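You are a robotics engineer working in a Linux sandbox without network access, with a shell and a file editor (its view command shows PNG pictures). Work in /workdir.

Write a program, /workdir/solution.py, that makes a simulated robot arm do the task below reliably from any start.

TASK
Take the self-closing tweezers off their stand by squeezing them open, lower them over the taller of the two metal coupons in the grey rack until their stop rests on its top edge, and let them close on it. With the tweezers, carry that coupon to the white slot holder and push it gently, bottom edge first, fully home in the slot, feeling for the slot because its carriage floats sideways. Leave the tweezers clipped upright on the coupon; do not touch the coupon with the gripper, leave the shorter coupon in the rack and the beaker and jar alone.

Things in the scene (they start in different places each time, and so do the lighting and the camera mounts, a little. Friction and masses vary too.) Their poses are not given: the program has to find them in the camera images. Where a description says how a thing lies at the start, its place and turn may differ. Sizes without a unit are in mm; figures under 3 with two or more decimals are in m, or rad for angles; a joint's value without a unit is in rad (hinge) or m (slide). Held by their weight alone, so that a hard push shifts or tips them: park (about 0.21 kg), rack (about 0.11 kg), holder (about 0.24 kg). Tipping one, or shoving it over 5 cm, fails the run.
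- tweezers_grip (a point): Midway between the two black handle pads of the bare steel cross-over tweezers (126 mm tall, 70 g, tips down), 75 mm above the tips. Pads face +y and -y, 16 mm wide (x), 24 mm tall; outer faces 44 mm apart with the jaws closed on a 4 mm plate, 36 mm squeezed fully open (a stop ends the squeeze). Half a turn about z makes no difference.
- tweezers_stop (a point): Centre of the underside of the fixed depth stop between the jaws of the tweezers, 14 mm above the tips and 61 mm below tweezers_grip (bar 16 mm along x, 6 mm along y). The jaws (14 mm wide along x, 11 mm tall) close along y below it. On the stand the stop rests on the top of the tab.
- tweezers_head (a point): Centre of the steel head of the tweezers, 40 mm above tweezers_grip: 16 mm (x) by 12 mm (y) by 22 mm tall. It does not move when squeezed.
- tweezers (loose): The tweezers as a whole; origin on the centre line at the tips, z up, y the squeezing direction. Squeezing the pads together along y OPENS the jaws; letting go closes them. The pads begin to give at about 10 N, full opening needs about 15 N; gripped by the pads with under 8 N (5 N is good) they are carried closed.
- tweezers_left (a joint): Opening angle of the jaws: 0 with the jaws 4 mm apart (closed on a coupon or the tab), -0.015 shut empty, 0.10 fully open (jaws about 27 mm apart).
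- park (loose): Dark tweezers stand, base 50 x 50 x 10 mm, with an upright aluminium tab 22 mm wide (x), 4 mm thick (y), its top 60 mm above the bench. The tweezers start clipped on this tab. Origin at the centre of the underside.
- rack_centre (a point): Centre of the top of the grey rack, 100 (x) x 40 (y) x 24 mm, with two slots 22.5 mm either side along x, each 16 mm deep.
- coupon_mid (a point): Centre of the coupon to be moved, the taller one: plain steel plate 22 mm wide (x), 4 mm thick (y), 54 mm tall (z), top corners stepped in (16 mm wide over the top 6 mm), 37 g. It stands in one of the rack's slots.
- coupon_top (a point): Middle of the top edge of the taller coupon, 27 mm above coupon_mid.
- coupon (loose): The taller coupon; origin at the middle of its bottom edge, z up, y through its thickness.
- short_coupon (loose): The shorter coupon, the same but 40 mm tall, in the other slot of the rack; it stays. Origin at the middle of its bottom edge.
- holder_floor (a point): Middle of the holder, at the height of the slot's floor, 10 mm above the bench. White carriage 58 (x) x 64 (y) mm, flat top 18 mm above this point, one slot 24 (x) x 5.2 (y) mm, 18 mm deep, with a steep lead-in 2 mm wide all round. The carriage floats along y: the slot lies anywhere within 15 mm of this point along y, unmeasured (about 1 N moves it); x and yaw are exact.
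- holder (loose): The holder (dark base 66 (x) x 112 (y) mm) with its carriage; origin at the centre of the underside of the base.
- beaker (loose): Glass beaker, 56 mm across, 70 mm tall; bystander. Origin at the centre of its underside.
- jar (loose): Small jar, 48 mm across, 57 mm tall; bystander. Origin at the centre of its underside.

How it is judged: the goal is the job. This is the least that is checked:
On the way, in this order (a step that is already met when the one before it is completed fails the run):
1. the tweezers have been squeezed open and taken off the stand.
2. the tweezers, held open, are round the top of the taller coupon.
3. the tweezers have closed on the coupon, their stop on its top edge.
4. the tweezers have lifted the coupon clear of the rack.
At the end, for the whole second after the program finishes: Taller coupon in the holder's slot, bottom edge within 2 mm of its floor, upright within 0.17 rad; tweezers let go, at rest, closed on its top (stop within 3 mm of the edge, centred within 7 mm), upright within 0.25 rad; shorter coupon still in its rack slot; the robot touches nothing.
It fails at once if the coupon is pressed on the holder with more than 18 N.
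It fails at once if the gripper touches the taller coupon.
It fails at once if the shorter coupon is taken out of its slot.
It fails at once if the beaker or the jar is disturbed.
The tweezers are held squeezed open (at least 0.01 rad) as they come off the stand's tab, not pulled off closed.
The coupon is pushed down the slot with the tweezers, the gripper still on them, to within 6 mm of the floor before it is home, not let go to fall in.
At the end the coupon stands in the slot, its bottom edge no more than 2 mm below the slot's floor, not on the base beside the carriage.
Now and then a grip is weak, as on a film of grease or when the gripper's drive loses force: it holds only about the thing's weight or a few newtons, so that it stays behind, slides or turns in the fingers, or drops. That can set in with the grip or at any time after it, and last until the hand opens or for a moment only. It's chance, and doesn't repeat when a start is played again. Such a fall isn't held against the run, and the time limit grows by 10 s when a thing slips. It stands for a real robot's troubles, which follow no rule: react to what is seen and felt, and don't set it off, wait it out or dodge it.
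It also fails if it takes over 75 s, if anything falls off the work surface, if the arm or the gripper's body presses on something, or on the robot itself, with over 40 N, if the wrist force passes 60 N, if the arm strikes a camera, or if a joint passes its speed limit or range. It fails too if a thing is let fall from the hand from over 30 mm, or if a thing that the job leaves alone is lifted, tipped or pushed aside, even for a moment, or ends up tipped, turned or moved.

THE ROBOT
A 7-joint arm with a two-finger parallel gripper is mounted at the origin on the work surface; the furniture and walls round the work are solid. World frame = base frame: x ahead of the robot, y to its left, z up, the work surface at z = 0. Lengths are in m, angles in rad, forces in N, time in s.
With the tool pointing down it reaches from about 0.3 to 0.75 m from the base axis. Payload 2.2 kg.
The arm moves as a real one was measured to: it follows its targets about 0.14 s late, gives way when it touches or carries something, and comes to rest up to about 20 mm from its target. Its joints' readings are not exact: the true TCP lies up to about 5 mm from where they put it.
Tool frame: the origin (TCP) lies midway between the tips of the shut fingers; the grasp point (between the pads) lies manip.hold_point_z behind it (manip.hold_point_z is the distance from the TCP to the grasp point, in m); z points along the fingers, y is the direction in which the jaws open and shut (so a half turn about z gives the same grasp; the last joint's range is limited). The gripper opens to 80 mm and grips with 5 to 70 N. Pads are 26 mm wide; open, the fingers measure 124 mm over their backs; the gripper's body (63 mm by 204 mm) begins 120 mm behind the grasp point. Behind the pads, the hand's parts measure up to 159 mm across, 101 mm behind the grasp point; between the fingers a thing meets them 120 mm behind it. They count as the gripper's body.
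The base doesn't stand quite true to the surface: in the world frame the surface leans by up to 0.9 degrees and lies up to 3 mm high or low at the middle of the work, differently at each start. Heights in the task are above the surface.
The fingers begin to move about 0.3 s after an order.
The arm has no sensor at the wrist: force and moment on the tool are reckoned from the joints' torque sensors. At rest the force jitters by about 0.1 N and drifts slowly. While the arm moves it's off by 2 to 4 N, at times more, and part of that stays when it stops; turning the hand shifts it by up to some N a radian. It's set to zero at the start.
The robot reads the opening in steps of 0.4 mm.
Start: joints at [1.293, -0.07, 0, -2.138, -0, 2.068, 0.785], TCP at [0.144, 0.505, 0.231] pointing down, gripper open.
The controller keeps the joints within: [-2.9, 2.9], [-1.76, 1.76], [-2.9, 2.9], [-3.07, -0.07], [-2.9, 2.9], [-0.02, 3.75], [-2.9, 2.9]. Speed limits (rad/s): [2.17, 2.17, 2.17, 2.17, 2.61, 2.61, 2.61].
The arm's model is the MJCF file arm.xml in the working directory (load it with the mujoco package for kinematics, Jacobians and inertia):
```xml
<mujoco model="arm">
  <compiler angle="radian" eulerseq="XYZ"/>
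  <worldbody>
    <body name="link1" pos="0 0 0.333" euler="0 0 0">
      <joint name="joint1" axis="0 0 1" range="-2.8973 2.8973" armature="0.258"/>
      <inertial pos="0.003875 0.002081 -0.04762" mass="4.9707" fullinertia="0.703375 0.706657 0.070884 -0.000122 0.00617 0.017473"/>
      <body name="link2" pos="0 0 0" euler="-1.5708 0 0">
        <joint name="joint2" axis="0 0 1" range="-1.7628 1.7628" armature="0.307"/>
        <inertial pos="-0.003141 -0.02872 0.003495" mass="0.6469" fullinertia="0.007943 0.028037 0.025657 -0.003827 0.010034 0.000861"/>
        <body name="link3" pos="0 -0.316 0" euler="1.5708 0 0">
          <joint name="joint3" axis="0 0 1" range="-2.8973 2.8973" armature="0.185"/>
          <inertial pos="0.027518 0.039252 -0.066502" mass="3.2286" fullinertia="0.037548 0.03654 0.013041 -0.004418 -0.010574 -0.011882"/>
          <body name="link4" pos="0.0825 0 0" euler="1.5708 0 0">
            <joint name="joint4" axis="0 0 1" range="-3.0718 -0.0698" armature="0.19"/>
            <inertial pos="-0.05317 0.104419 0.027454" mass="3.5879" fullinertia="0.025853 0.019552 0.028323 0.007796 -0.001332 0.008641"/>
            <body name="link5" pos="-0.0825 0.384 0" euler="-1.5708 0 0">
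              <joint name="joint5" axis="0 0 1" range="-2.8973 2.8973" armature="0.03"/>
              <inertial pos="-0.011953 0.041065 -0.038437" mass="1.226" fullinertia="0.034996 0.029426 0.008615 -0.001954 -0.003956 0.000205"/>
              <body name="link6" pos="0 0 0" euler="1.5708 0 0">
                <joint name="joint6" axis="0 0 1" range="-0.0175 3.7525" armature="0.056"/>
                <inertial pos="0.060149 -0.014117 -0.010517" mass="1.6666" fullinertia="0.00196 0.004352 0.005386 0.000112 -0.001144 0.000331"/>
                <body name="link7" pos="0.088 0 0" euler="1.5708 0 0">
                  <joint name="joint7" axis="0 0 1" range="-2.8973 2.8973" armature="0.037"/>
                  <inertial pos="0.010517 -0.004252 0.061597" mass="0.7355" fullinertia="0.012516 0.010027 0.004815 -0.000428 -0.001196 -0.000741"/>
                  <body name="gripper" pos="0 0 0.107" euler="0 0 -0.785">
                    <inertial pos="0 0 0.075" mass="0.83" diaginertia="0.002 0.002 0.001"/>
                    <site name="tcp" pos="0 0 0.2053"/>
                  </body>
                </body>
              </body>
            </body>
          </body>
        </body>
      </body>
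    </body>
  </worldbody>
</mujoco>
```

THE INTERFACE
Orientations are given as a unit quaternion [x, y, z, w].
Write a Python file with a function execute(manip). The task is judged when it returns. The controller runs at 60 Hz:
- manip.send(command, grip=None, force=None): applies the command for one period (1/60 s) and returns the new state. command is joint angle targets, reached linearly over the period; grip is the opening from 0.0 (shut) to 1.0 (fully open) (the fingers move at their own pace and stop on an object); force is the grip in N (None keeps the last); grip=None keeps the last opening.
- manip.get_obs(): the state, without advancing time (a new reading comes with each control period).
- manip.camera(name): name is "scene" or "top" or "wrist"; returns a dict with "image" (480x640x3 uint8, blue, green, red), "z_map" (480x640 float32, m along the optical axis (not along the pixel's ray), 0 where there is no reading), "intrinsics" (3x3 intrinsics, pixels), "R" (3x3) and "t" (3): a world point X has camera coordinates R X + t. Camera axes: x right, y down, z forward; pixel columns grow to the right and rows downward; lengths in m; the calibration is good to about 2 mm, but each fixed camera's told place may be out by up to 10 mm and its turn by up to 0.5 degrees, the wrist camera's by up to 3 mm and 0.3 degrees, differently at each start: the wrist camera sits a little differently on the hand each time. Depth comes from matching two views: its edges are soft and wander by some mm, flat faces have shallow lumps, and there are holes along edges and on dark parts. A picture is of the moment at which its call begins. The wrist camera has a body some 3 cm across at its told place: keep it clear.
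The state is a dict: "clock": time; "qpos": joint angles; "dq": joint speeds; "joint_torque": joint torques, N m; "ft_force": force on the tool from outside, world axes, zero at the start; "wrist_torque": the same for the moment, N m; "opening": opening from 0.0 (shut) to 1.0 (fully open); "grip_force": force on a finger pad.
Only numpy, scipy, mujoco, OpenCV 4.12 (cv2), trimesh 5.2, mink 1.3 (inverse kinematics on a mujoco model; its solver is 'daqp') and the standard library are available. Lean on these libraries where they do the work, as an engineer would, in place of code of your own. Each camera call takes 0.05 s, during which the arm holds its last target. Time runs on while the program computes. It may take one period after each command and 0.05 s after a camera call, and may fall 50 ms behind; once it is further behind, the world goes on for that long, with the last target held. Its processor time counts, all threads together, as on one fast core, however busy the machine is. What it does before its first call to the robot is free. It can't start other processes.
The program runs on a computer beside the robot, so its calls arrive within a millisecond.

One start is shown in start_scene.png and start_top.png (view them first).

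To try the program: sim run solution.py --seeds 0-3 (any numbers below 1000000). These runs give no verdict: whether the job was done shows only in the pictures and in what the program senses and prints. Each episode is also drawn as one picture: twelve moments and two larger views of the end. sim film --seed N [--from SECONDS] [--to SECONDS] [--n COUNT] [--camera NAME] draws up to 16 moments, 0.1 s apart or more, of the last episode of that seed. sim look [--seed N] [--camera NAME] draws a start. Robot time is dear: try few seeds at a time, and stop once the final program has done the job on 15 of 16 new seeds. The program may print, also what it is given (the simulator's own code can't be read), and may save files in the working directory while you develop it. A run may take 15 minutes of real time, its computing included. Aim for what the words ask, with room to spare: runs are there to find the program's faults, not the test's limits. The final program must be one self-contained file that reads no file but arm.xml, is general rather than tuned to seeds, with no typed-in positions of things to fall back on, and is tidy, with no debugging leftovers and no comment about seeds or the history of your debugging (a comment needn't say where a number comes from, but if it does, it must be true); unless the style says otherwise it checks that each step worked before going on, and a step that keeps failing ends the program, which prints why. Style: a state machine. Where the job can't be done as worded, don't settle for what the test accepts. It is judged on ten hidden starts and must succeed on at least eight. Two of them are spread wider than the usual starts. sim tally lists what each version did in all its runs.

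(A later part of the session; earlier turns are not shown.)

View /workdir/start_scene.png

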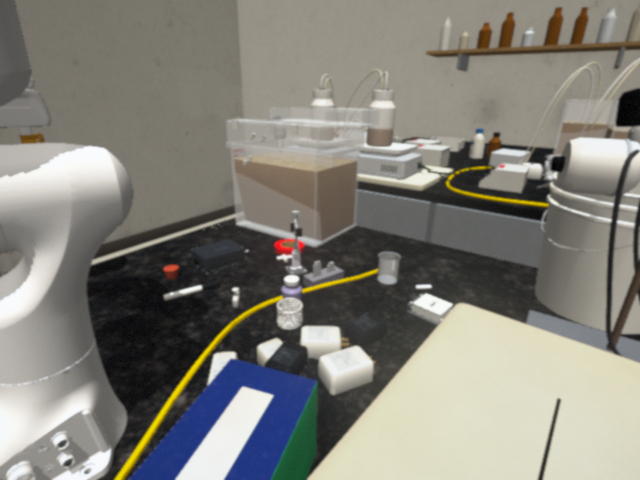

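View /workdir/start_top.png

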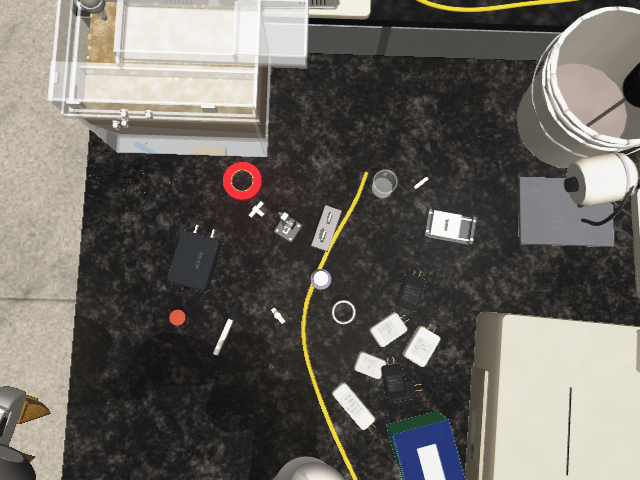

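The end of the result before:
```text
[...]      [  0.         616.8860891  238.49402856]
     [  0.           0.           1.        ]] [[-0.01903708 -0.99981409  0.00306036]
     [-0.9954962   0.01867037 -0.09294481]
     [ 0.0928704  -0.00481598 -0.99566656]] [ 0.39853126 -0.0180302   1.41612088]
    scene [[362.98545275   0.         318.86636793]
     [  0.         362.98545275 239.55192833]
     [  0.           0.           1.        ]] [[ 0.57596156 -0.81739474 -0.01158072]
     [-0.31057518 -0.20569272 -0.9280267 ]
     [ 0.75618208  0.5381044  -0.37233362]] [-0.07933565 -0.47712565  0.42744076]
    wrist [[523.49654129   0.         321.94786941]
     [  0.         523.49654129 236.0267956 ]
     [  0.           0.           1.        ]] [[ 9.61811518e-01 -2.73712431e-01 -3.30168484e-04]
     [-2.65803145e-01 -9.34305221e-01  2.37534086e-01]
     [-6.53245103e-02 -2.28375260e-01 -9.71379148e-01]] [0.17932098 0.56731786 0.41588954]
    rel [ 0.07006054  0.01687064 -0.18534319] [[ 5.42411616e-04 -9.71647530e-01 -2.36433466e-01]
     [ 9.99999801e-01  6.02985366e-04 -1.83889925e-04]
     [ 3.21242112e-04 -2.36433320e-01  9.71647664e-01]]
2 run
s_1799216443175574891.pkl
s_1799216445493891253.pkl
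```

```bash
cd /workdir; cat > v.py <<'E'
import numpy as np,cv2,pickle,glob,sys
def cloud(c):
    K=c['intrinsics']; z=c['z_map']; v,u=np.mgrid[:480,:640]
    P=np.stack([(u-K[0,2])/K[0,0]*z,(v-K[1,2])/K[1,1]*z,z],-1)
    return (P-c['t'])@c['R']
def hm(c,lo=-0.01,hi=0.18):
    P=cloud(c); h=np.clip((P[...,2]-lo)/(hi-lo),0,1)
    im=cv2.applyColorMap((h*255).astype(np.uint8),cv2.COLORMAP_TURBO); im[c['z_map']==0]=0
    return im
if __name__=='__main__':
    rows=[]
    for f in sorted(glob.glob('d/s_*')):
        cs=pickle.load(open(f,'rb'))
        c=cs['top']; s=np.s_[140:300,240:480]
        a=[cv2.resize(x[s],None,fx=3,fy=3,interpolation=0) for x in (c['image'],hm(c))]
        c=cs['scene']; s=np.s_[190:350,240:480]
        b=[cv2.resize(x[s],None,fx=3,fy=3,interpolation=0) for x in (c['image'],hm(c))]
        rows+= [np.hstack(a),np.hstack(b)]
    cv2.imwrite('m.png',np.vstack(rows))
E
python v.py
```

View /workdir/m.png

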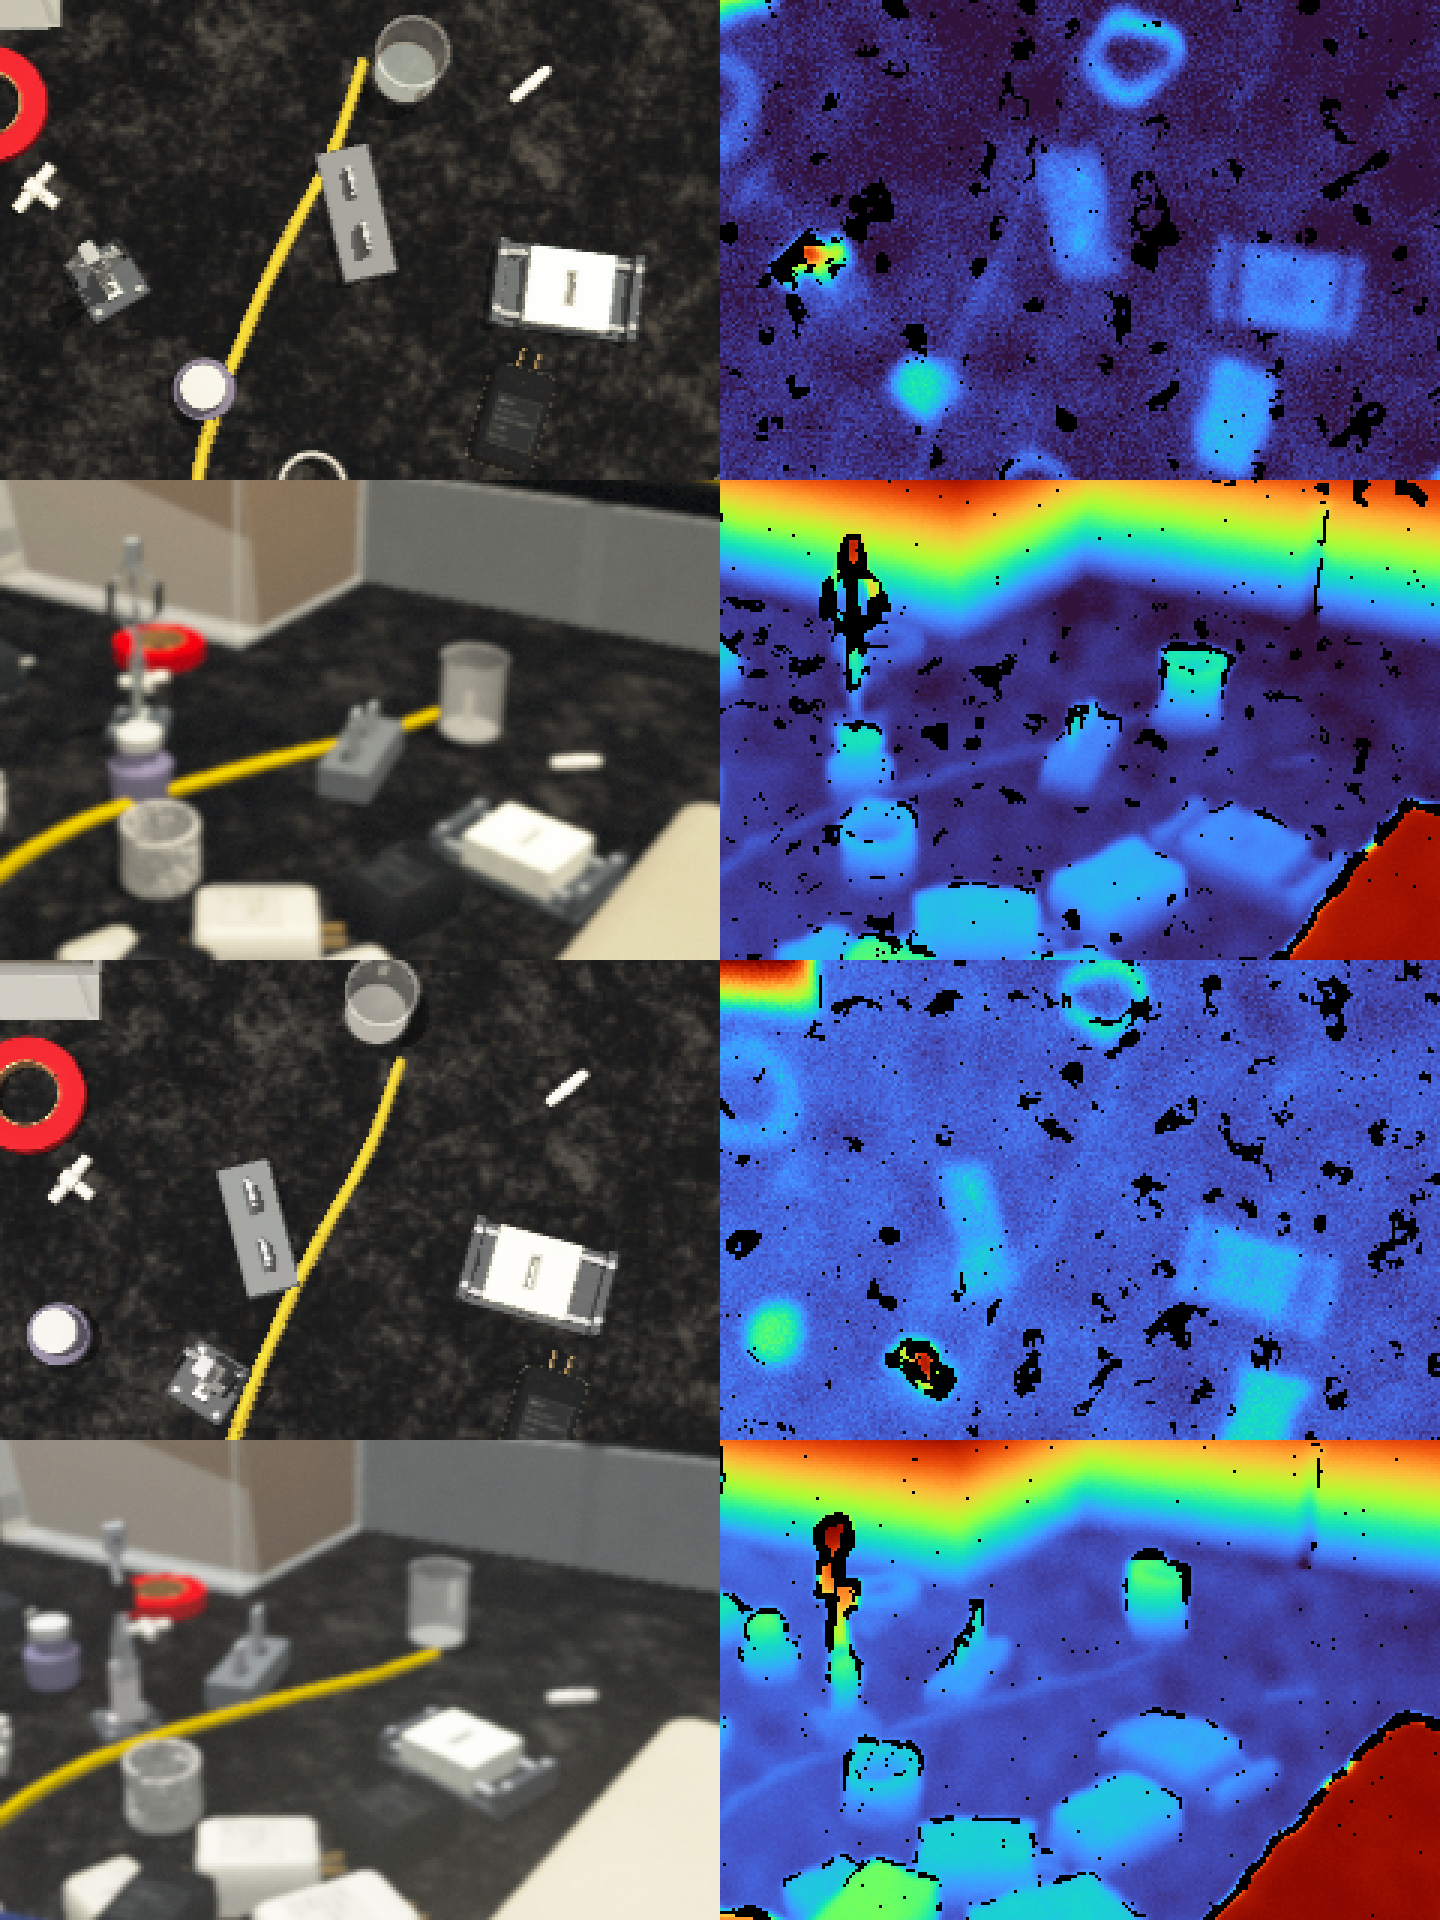

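```bash
cd /workdir; cat > e1.py <<'E'
import numpy as np, pickle, time, mujoco, os
from scipy.spatial.transform import Rotation as Rot
m=mujoco.MjModel.from_xml_path('arm.xml'); d=mujoco.MjData(m)
def fk(q):
    d.qpos[:]=q; mujoco.mj_kinematics(m,d); mujoco.mj_comPos(m,d)
    return d.site_xpos[0].copy(), d.site_xmat[0].reshape(3,3).copy()
def ik(p,R,q):
    q=q.copy(); J=np.zeros((6,7))
    for i in range(30):
        pp,RR=fk(q); e=np.r_[p-pp,Rot.from_matrix(R@RR.T).as_rotvec()]
        if np.abs(e).max()<1e-6: break
        mujoco.mj_jacSite(m,d,J[:3],J[3:],0)
        idx=[0,1,3,4,5,6]
        q[idx]+=np.clip(np.linalg.solve(J[:,idx],e),-.3,.3)
    return q
def down(y): return np.array([[np.cos(y),np.sin(y),0],[np.sin(y),-np.cos(y),0],[0,0,-1.]])
def execute(manip):
    o=manip.get_obs(); log=[]; shots=[]
    top=manip.camera('top')
    def px(u,v,h):
        c=top; K=c['intrinsics']; C=-c['R'].T@c['t']; r=c['R'].T@np.linalg.solve(K,[u,v,1]); return C+r*(h-C[2])/r[2]
    tw=px(240+100/3,140+283/3,.01); rk=px(240+357/3,140+213/3,.024); ho=px(240+568/3,140+290/3,.028)
    print(tw,rk,ho)
    st={'q':o['qpos'].copy()}
    def send(q,**k):
        o=manip.send(q,**k); log.append((q.copy(),o)); st['q']=q; return o
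    def go(p,R,T,hold=1.):
        q0=st['q']; q1=ik(np.array(p),R,q0)
        for i in range(int(T*60)):
            s=(i+1)/int(T*60); s=s**3*(10-15*s+6*s*s); send(q0+(q1-q0)*s)
        for i in range(int(hold*60)): o=send(q1)
        print(np.round((fk(o['qpos'])[0]-p)*1000,1),np.round((o['qpos']-q1)*1000,1),o['ft_force'].round(2))
    def shot(): shots.append((manip.get_obs(),manip.camera('wrist')))
    go([tw[0],tw[1],.26],down(.5),2.5); shot()
    go([tw[0]-.03,tw[1],.20],down(.5),1); shot()
    go([rk[0],rk[1],.20],down(.2),1.5); shot()
    go([rk[0],rk[1],.13],down(.2),1); shot()
    go([ho[0],ho[1],.20],down(-.1),1.5); shot()
    go([ho[0],ho[1],.12],down(-.1),1); shot()
    for g in (.55,.45,0,1):
        for i in range(70): send(st['q'],grip=g)
        shot()
    for dp in ([.02,0,0],[0,0,0],[0,.02,0],[0,0,0],[0,0,-.02],[0,0,0]):
        go(np.array([ho[0],ho[1],.12])+dp,down(-.1),2.5,.3)
    pickle.dump((log,shots),open('d/e1.pkl','wb'))
E
python - <<'E'
import pickle,glob
for f in sorted(glob.glob('/workdir/d/s_*')):
    c=pickle.load(open(f,'rb'))['top']; print(f,-c['R'].T@c['t'])
E
```

```text
/workdir/d/s_1799216443175574891.pkl [ 0.39853126 -0.0180302   1.41612088]
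/workdir/d/s_1799216445493891253.pkl [ 0.38649563 -0.02190714  1.42481878]
```

```bash
cd /workdir; sim run e1.py --seeds 1; cat > v1.py <<'E'
from v import *
log,shots=pickle.load(open('d/e1.pkl','rb'))
r=[np.hstack([c['image'],hm(c)]) for o,c in shots]
cv2.imwrite('m.png',np.vstack(r[:4]));cv2.imwrite('m2.png',np.vstack([r[4],r[5],r[6],r[8]]))
E
python v1.py; python -c "import matplotlib"
```

View /workdir/m.png

View /workdir/m2.png

```text
seed 1: ran (37.82 s)
  peaks (forces smoothed over 0.04 s; joint_speed as a share of its limit): {'wrist_N': 1.03, 'joint_speed': 0.39}
  printed:
    [0.54154454 0.09706984 0.01      ] [ 0.58984667 -0.09958591  0.024     ] [ 0.52780301 -0.25702926  0.028     ]
    [-2.5 -0.8 -3.9] [ 10.  -13.5 -10.7 -28.5   0.   24.4   9.2] [-2.89  2.   -0.65]
    [ 2.6 -2.2 -6. ] [ -0.2  28.6  -4.9  22.4   0.  -13.2  -1. ] [-1.94  0.24  1.6 ]
    [-2.1 -0.2 -4. ] [  4.1  -8.9  -4.9 -24.8   0.   24.1   8. ] [-4.2   0.63  0.25]
    [-1.2 -0.5 -3.2] [  4.1  11.3  -4.9  10.8   0.  -12.8   8. ] [-2.94  0.84  1.23]
    [ 3.4 -1.7 -8.9] [ 5.  17.1 -5.  -1.7  0.  22.2 -6.1] [-3.35  0.86 -0.75]
    [-1.   0.3 -3.6] [  5.   12.3  -5.   10.7   0.  -12.1  -6.1] [-3.56  1.87 -0.01]
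    [-6.  -0.9 -1.9] [ -4.6 -11.5  -1.  -22.6   0.   11.8 -20.6] [-4.66  0.86  0.16]
    [ 5.9  0.1 -7.4] [  5.5  34.5  -1.   32.2   0.  -10.9  -6.1] [-2.07  1.36  0.63]
    [ 2.6 -4.9 -7.3] [ -4.8  34.7  -0.9  33.2   0.  -15.5 -21.9] [-3.37 -0.33 -0.38]
    [-1.6  4.5 -7.1] [ 6.7 12.  -0.9  0.5  0.  -3.3  9.2] [-2.77  3.16 -0.3 ]
    [-0.   3.7  0.7] [  6.7   2.6  -1.    8.8   0.  -17.8   9.2] [-4.5   0.45  1.59]
    [  4.2   1.7 -10.3] [ 6.7 20.9 -0.9 -0.5  0.  25.3  9.2] [-4.7   1.15 -0.31]
seed 1 drawn, picture: /workdir/pics/film_3_1.png
1 run
Traceback (most recent call last):
  File "<string>", line 1, in <module>
    import matplotlib
ModuleNotFoundError: No module named 'matplotlib'
```

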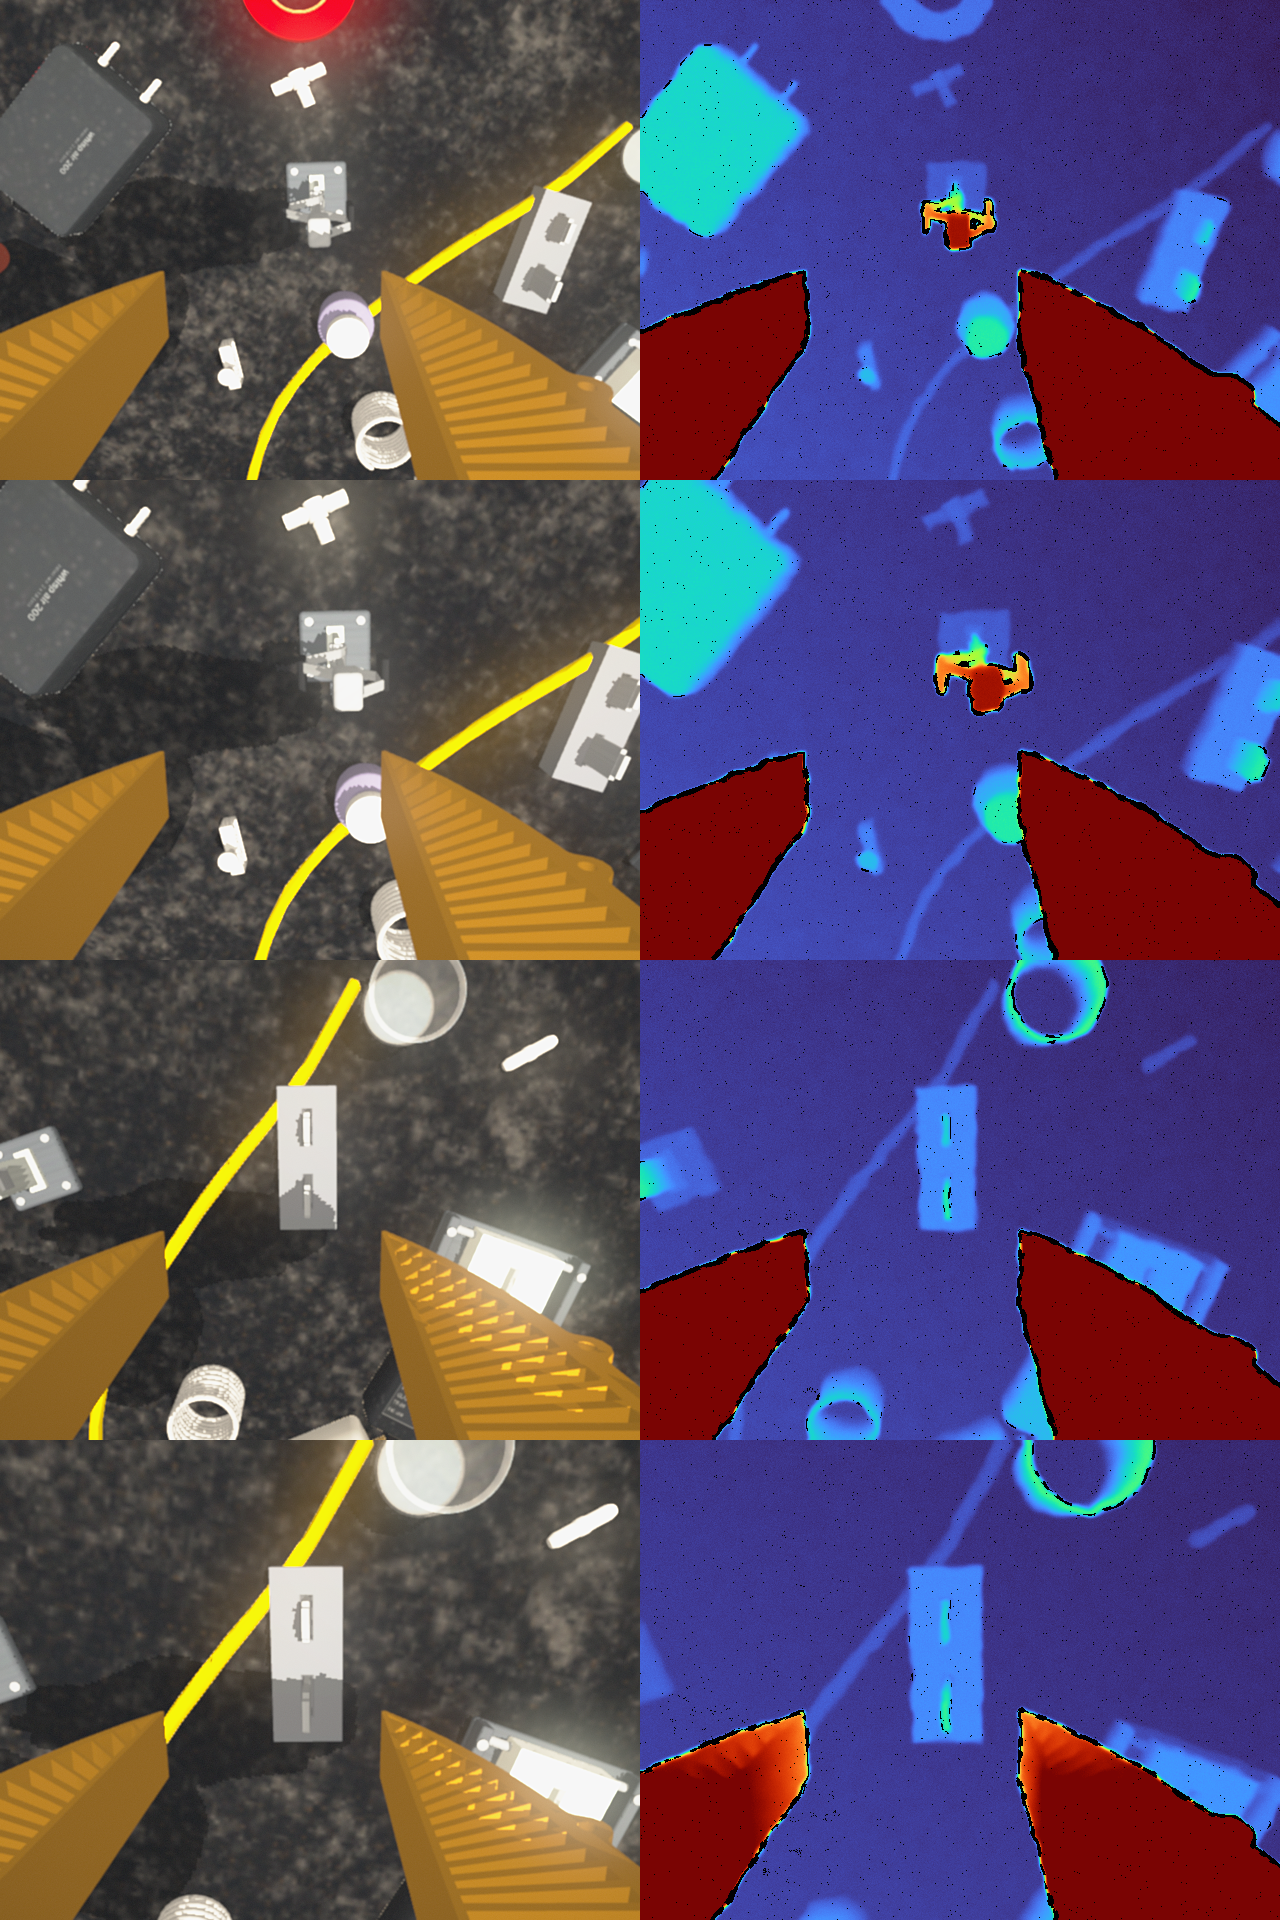

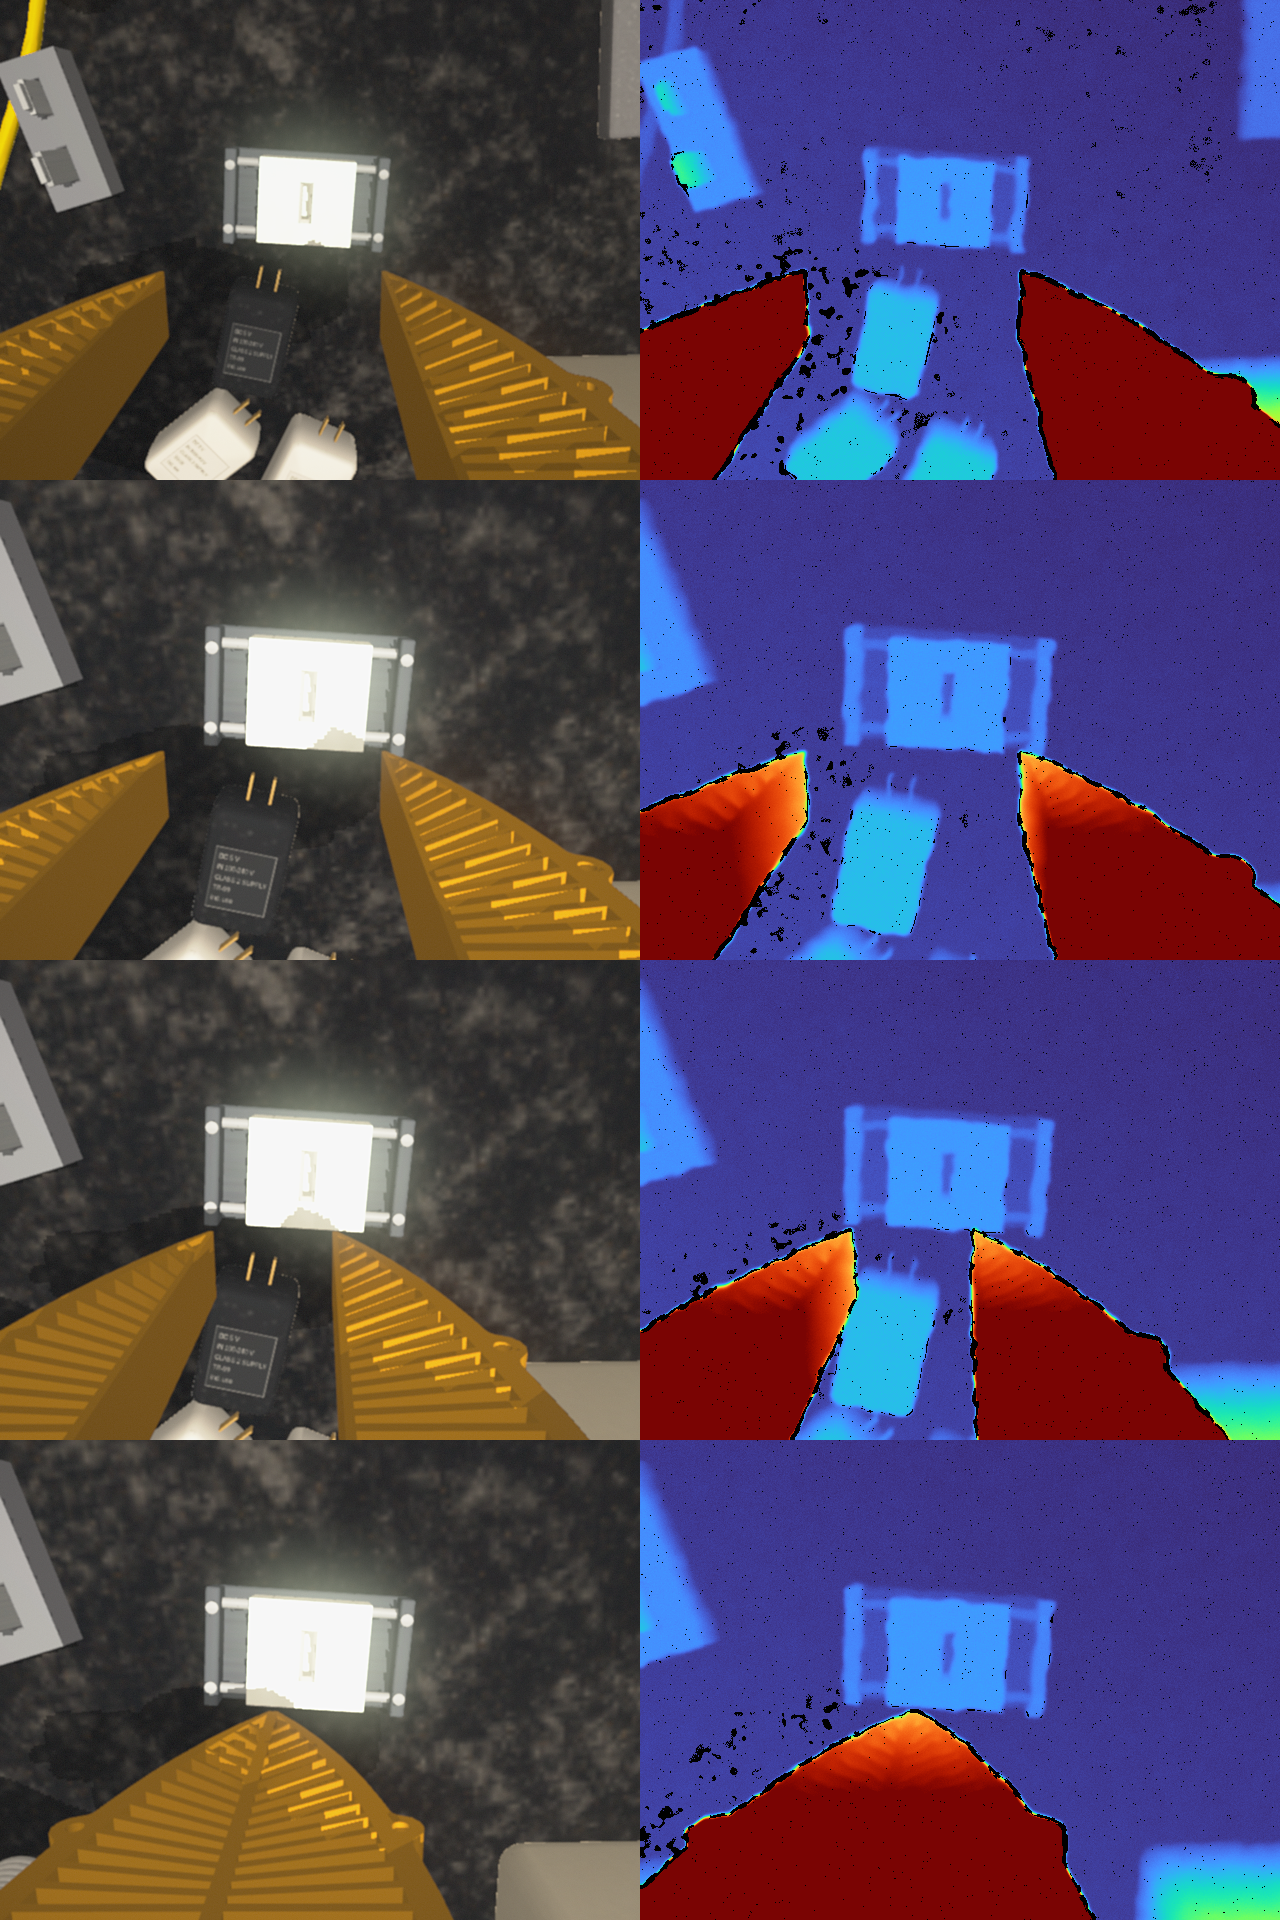

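```bash
cd /workdir; cat > pl.py <<'E'
import numpy as np,cv2
COL=[(0,0,220),(0,150,0),(220,0,0),(0,150,200),(200,0,200),(150,150,0),(0,0,0)]
def plot(t,rows,fn='m.png',W=1600,H=190):
    ims=[]
    for name,Y in rows:
        Y=np.array(Y,float).reshape(len(t),-1); im=np.full((H,W,3),255,np.uint8)
        lo,hi=np.nanmin(Y),np.nanmax(Y)+1e-9
        X=((t-t[0])/(t[-1]-t[0])*(W-70)+60)
        f=lambda y:(H-12-(y-lo)/(hi-lo)*(H-24))
        stp=1 if t[-1]-t[0]<45 else 2
        for s in range(int(t[0])+1,int(t[-1])+1,stp):
            x=int((s-t[0])/(t[-1]-t[0])*(W-70)+60); cv2.line(im,(x,0),(x,H),(230,230,230)); cv2.putText(im,str(s),(x,H-2),0,.35,(0,0,0))
        for y in np.linspace(lo,hi,5): cv2.line(im,(60,int(f(y))),(W,int(f(y))),(235,235,235)); cv2.putText(im,f'{y:.3g}',(0,int(f(y))+3),0,.4,(0,0,0))
        if lo<0<hi: cv2.line(im,(60,int(f(0))),(W,int(f(0))),(150,150,150))
        for k in range(Y.shape[1]): cv2.polylines(im,[np.c_[X,f(np.nan_to_num(Y[:,k]))].astype(np.int32)],False,COL[k%7],1,cv2.LINE_AA)
        cv2.putText(im,name,(70,14),0,.5,(0,0,0)); im[-1]=0; ims.append(im)
    cv2.imwrite(fn,np.vstack(ims))
E
cat > v2.py <<'E'
from pl import *; import pickle
from e1 import *
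log,shots=pickle.load(open('d/e1.pkl','rb'))
t=np.array([o['clock'] for q,o in log]); C=np.array([q for q,o in log]); G=lambda k:np.array([o[k] for q,o in log])
Q=G('qpos');D=G('dq')
plot(t,[(f'j{j+1} err, dq*.14',np.clip(np.c_[(C-Q)[:,j],D[:,j]*.14]*1000,-70,70)) for j in range(7)]+[('F',G('ft_force')),('op',G('opening'))])
print(np.diff(Q[1180:1200],axis=0).std(0), D[1180:1200].std(0))
E
python v2.py
```

View /workdir/m.png

```text
[5.73829203e-06 3.66048696e-06 4.62059900e-06 4.47423005e-06
 5.12658385e-06 7.68193323e-06 4.07581441e-06] [0.0005767  0.00065969 0.0006806  0.00060366 0.00065855 0.00073599
 0.00070601]
```

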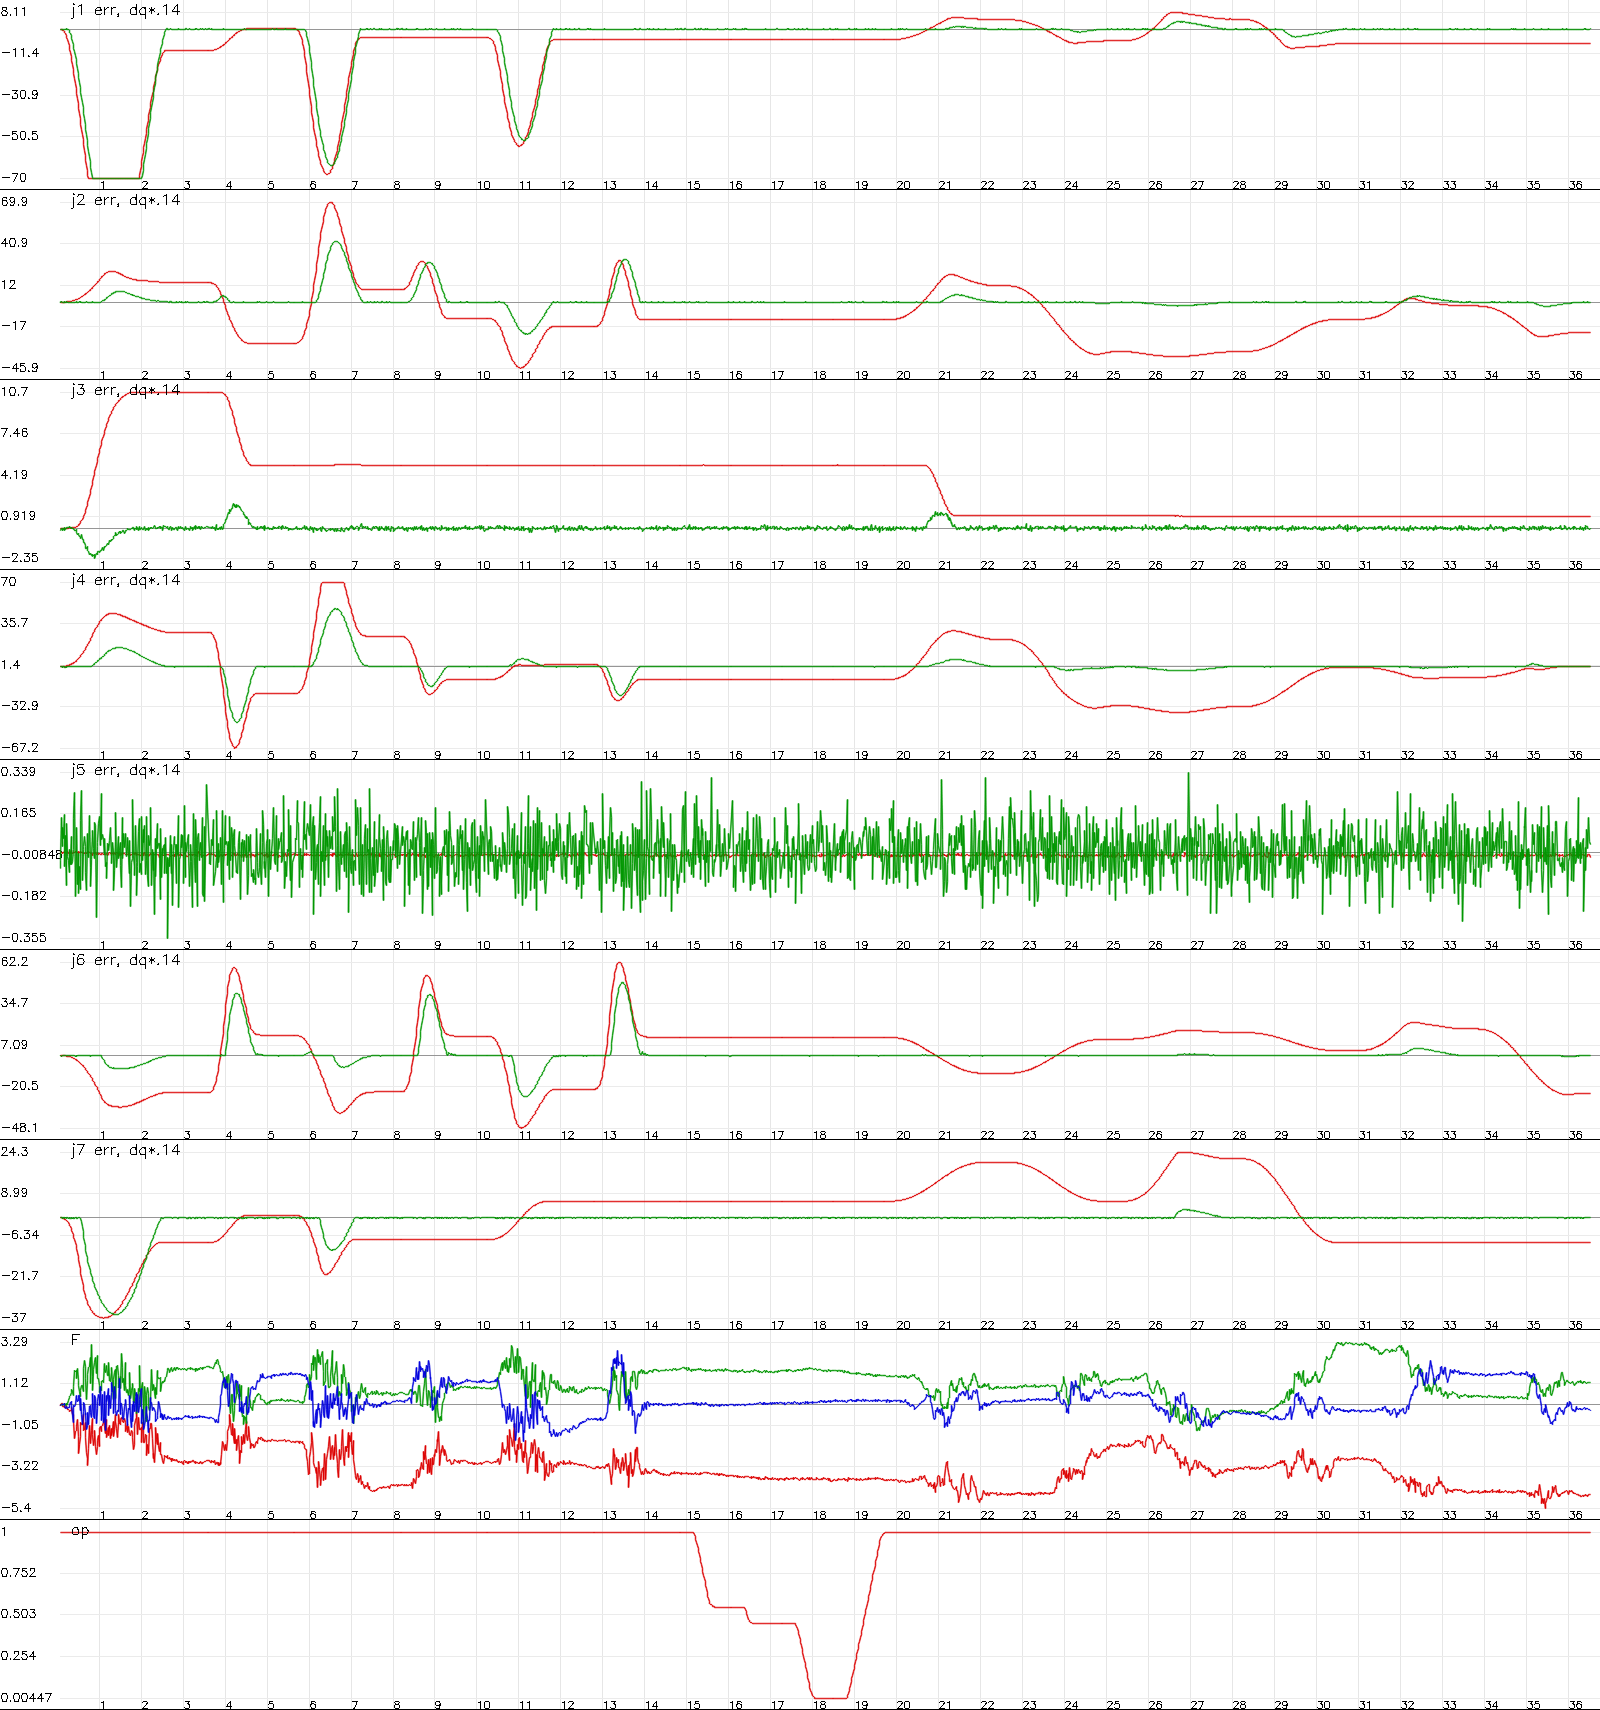

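```bash
cd /workdir; cat > fit.py <<'E'
import pickle,sys
from e1 import *
from scipy.signal import savgol_filter
log=pickle.load(open(sys.argv[1],'rb'))[0]
t=np.array([o['clock'] for q,o in log]); C=np.array([q for q,o in log]); G=lambda k:np.array([o[k] for q,o in log])
tt=np.arange(t[0],t[-1],1/60); I=lambda Y,dt=0:np.array([np.interp(tt-dt,t,y) for y in Y.T]).T
Q=I(G('qpos')); D=savgol_filter(Q,7,3,deriv=1,delta=1/60,axis=0); A=savgol_filter(Q,9,3,deriv=2,delta=1/60,axis=0)
Js=[];T=[]
for q,v,a in zip(Q,D,A):
    d.qpos[:]=q; d.qvel[:]=v; mujoco.mj_forward(m,d); J=np.zeros((6,7)); mujoco.mj_jacSite(m,d,J[:3],J[3:],0); Js.append(J)
    b=d.qfrc_bias.copy(); d.qvel[:]=0; mujoco.mj_forward(m,d); b-=d.qfrc_bias; r=np.zeros(7); mujoco.mj_mulM(m,d,r,a); T.append(r+b)
for off in (0,.1,.2053):
  for dl in (0,.008,.017,.025,.033,.05):
    E=I(C,dl)-Q; X=[];Y=[];JJ=[]
    for k in range(len(tt)):
        J=Js[k].copy(); J[:3]+=np.cross(J[3:].T,[0,0,off]).T
        for j in range(7):
            if abs(D[k,j])>.01:
                e=np.eye(7)[j]
                X.append(np.r_[e*E[k,j],(J[:3].T@J[:3]@E[k])[j],(J[3:].T@J[3:]@E[k])[j],-e*D[k,j],-(J[:3].T@J[:3]@D[k])[j],-(J[3:].T@J[3:]@D[k])[j],-e*np.sign(D[k,j]),e]); Y.append(T[k][j]); JJ.append(j)
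    X=np.array(X);Y=np.array(Y)
    Y=Y-X[:,:7]@[40,30,50,25,35,25,10]; X=X[:,7:]
    w=np.linalg.lstsq(X,Y,rcond=None)[0]; np.set_printoptions(precision=2,suppress=True,linewidth=200)
    print(off,dl,round((X@w-Y).std(),4),w[:2],w[2:9],w[9:11],w[11:18],w[18:])
E
python fit.py d/e1.pkl
```

```text
0 0 0.1869 [296.3   17.87] [  5.65   5.8  -10.16   6.     0.     2.84   3.47] [27.39  4.18] [0.64 1.08 0.72 0.83 0.   0.62 0.55] [ 0.11  1.24 -0.27 -0.66  0.   -0.13  0.07]
0 0.008 0.1923 [320.15  18.89] [ 5.06  5.65 -4.16  5.79 -0.    2.7   3.4 ] [28.78  4.16] [ 0.66  1.11  0.58  0.84 -0.    0.63  0.56] [ 0.1   1.31 -0.37 -0.72  0.   -0.15  0.07]
0 0.017 0.2026 [349.55  20.06] [ 4.37  5.47  2.92  5.55 -0.    2.54  3.29] [30.35  4.09] [0.69 1.15 0.41 0.86 0.   0.63 0.57] [ 0.09  1.4  -0.49 -0.78  0.   -0.16  0.06]
0 0.025 0.2142 [375.34  21.04] [ 3.76  5.32  8.97  5.32 -0.    2.4   3.16] [31.28  3.99] [0.72 1.18 0.27 0.88 0.   0.64 0.57] [ 0.08  1.48 -0.59 -0.84  0.   -0.18  0.05]
0 0.033 0.2295 [402.97  22.04] [ 3.13  5.18 15.14  5.09 -0.    2.25  2.99] [32.11  3.85] [0.75 1.21 0.12 0.9  0.   0.64 0.57] [ 0.07  1.57 -0.7  -0.9   0.   -0.19  0.03]
0 0.05 0.2692 [459.26  24.03] [ 1.82  4.9  27.52  4.59  0.    1.93  2.56] [32.27  3.43] [ 0.81  1.28 -0.2   0.94 -0.    0.65  0.58] [ 0.05  1.74 -0.93 -1.02  0.   -0.23 -0.  ]
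0.1 0 0.1186 [318.53  17.99] [  5.88   6.21 -11.4    6.05   0.     2.78   2.81] [30.08  3.79] [ 0.68  1.22  0.89  0.86 -0.    0.55  0.52] [ 0.12  1.29 -0.15 -0.62  0.   -0.1   0.04]
0.1 0.008 0.118 [345.91  19.33] [ 5.27  6.06 -4.58  5.86  0.    2.63  2.71] [31.78  3.8 ] [0.71 1.26 0.74 0.88 0.   0.55 0.54] [ 0.11  1.38 -0.25 -0.68  0.   -0.11  0.03]
0.1 0.017 0.1226 [380.31  20.91] [4.54 5.9  3.71 5.65 0.   2.47 2.57] [33.77  3.76] [ 0.75  1.32  0.56  0.9  -0.    0.56  0.55] [ 0.1   1.49 -0.38 -0.75  0.   -0.13  0.01]
0.1 0.025 0.131 [411.18  22.29] [ 3.89  5.76 10.96  5.44 -0.    2.31  2.43] [35.08  3.69] [0.78 1.37 0.4  0.92 0.   0.56 0.56] [ 0.1   1.58 -0.49 -0.81  0.   -0.14  0.  ]
0.1 0.033 0.1445 [445.09  23.76] [ 3.21  5.63 18.65  5.24 -0.    2.16  2.25] [36.35  3.57] [ 0.82  1.42  0.22  0.94 -0.    0.56  0.57] [ 0.09  1.69 -0.62 -0.88  0.   -0.16 -0.02]
0.1 0.05 0.1844 [517.63  26.89] [ 1.77  5.39 34.94  4.78  0.    1.81  1.78] [37.44  3.2 ] [ 0.9   1.53 -0.16  0.99  0.    0.56  0.58] [ 0.07  1.91 -0.89 -1.03  0.   -0.19 -0.06]
0.2053 0 0.0788 [331.18  12.64] [  6.24   6.48 -16.32   5.99   0.     2.68   1.67] [32.37  2.3 ] [0.76 1.36 1.1  0.87 0.   0.49 0.39] [ 0.09  1.33  0.   -0.57  0.   -0.05 -0.03]
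0.2053 0.008 0.0742 [359.92  13.63] [ 5.64  6.33 -9.27  5.81 -0.    2.52  1.48] [34.24  2.25] [0.8  1.42 0.95 0.89 0.   0.49 0.4 ] [ 0.08  1.42 -0.09 -0.62  0.   -0.06 -0.04]
0.2053 0.017 0.0764 [396.23  14.81] [ 4.92  6.16 -0.65  5.62  0.    2.34  1.24] [36.43  2.15] [0.84 1.49 0.77 0.91 0.   0.49 0.4 ] [ 0.07  1.53 -0.22 -0.69  0.   -0.08 -0.06]
0.2053 0.025 0.0849 [429.07  15.85] [4.28 6.02 6.98 5.43 0.   2.17 1.  ] [37.93  2.03] [ 0.88  1.55  0.61  0.93 -0.    0.48  0.41] [ 0.06  1.63 -0.33 -0.75  0.   -0.09 -0.07]
0.2053 0.033 0.1 [465.41  16.97] [ 3.6   5.89 15.16  5.25 -0.    2.    0.71] [39.42  1.87] [0.92 1.62 0.43 0.95 0.   0.48 0.41] [ 0.05  1.74 -0.45 -0.81  0.   -0.1  -0.09]
0.2053 0.05 0.1445 [544.51  19.42] [ 2.15  5.66 32.84  4.84  0.    1.62  0.03] [40.97  1.43] [1.02 1.77 0.04 1.   0.   0.47 0.41] [ 0.03  1.99 -0.72 -0.96  0.   -0.13 -0.14]
```

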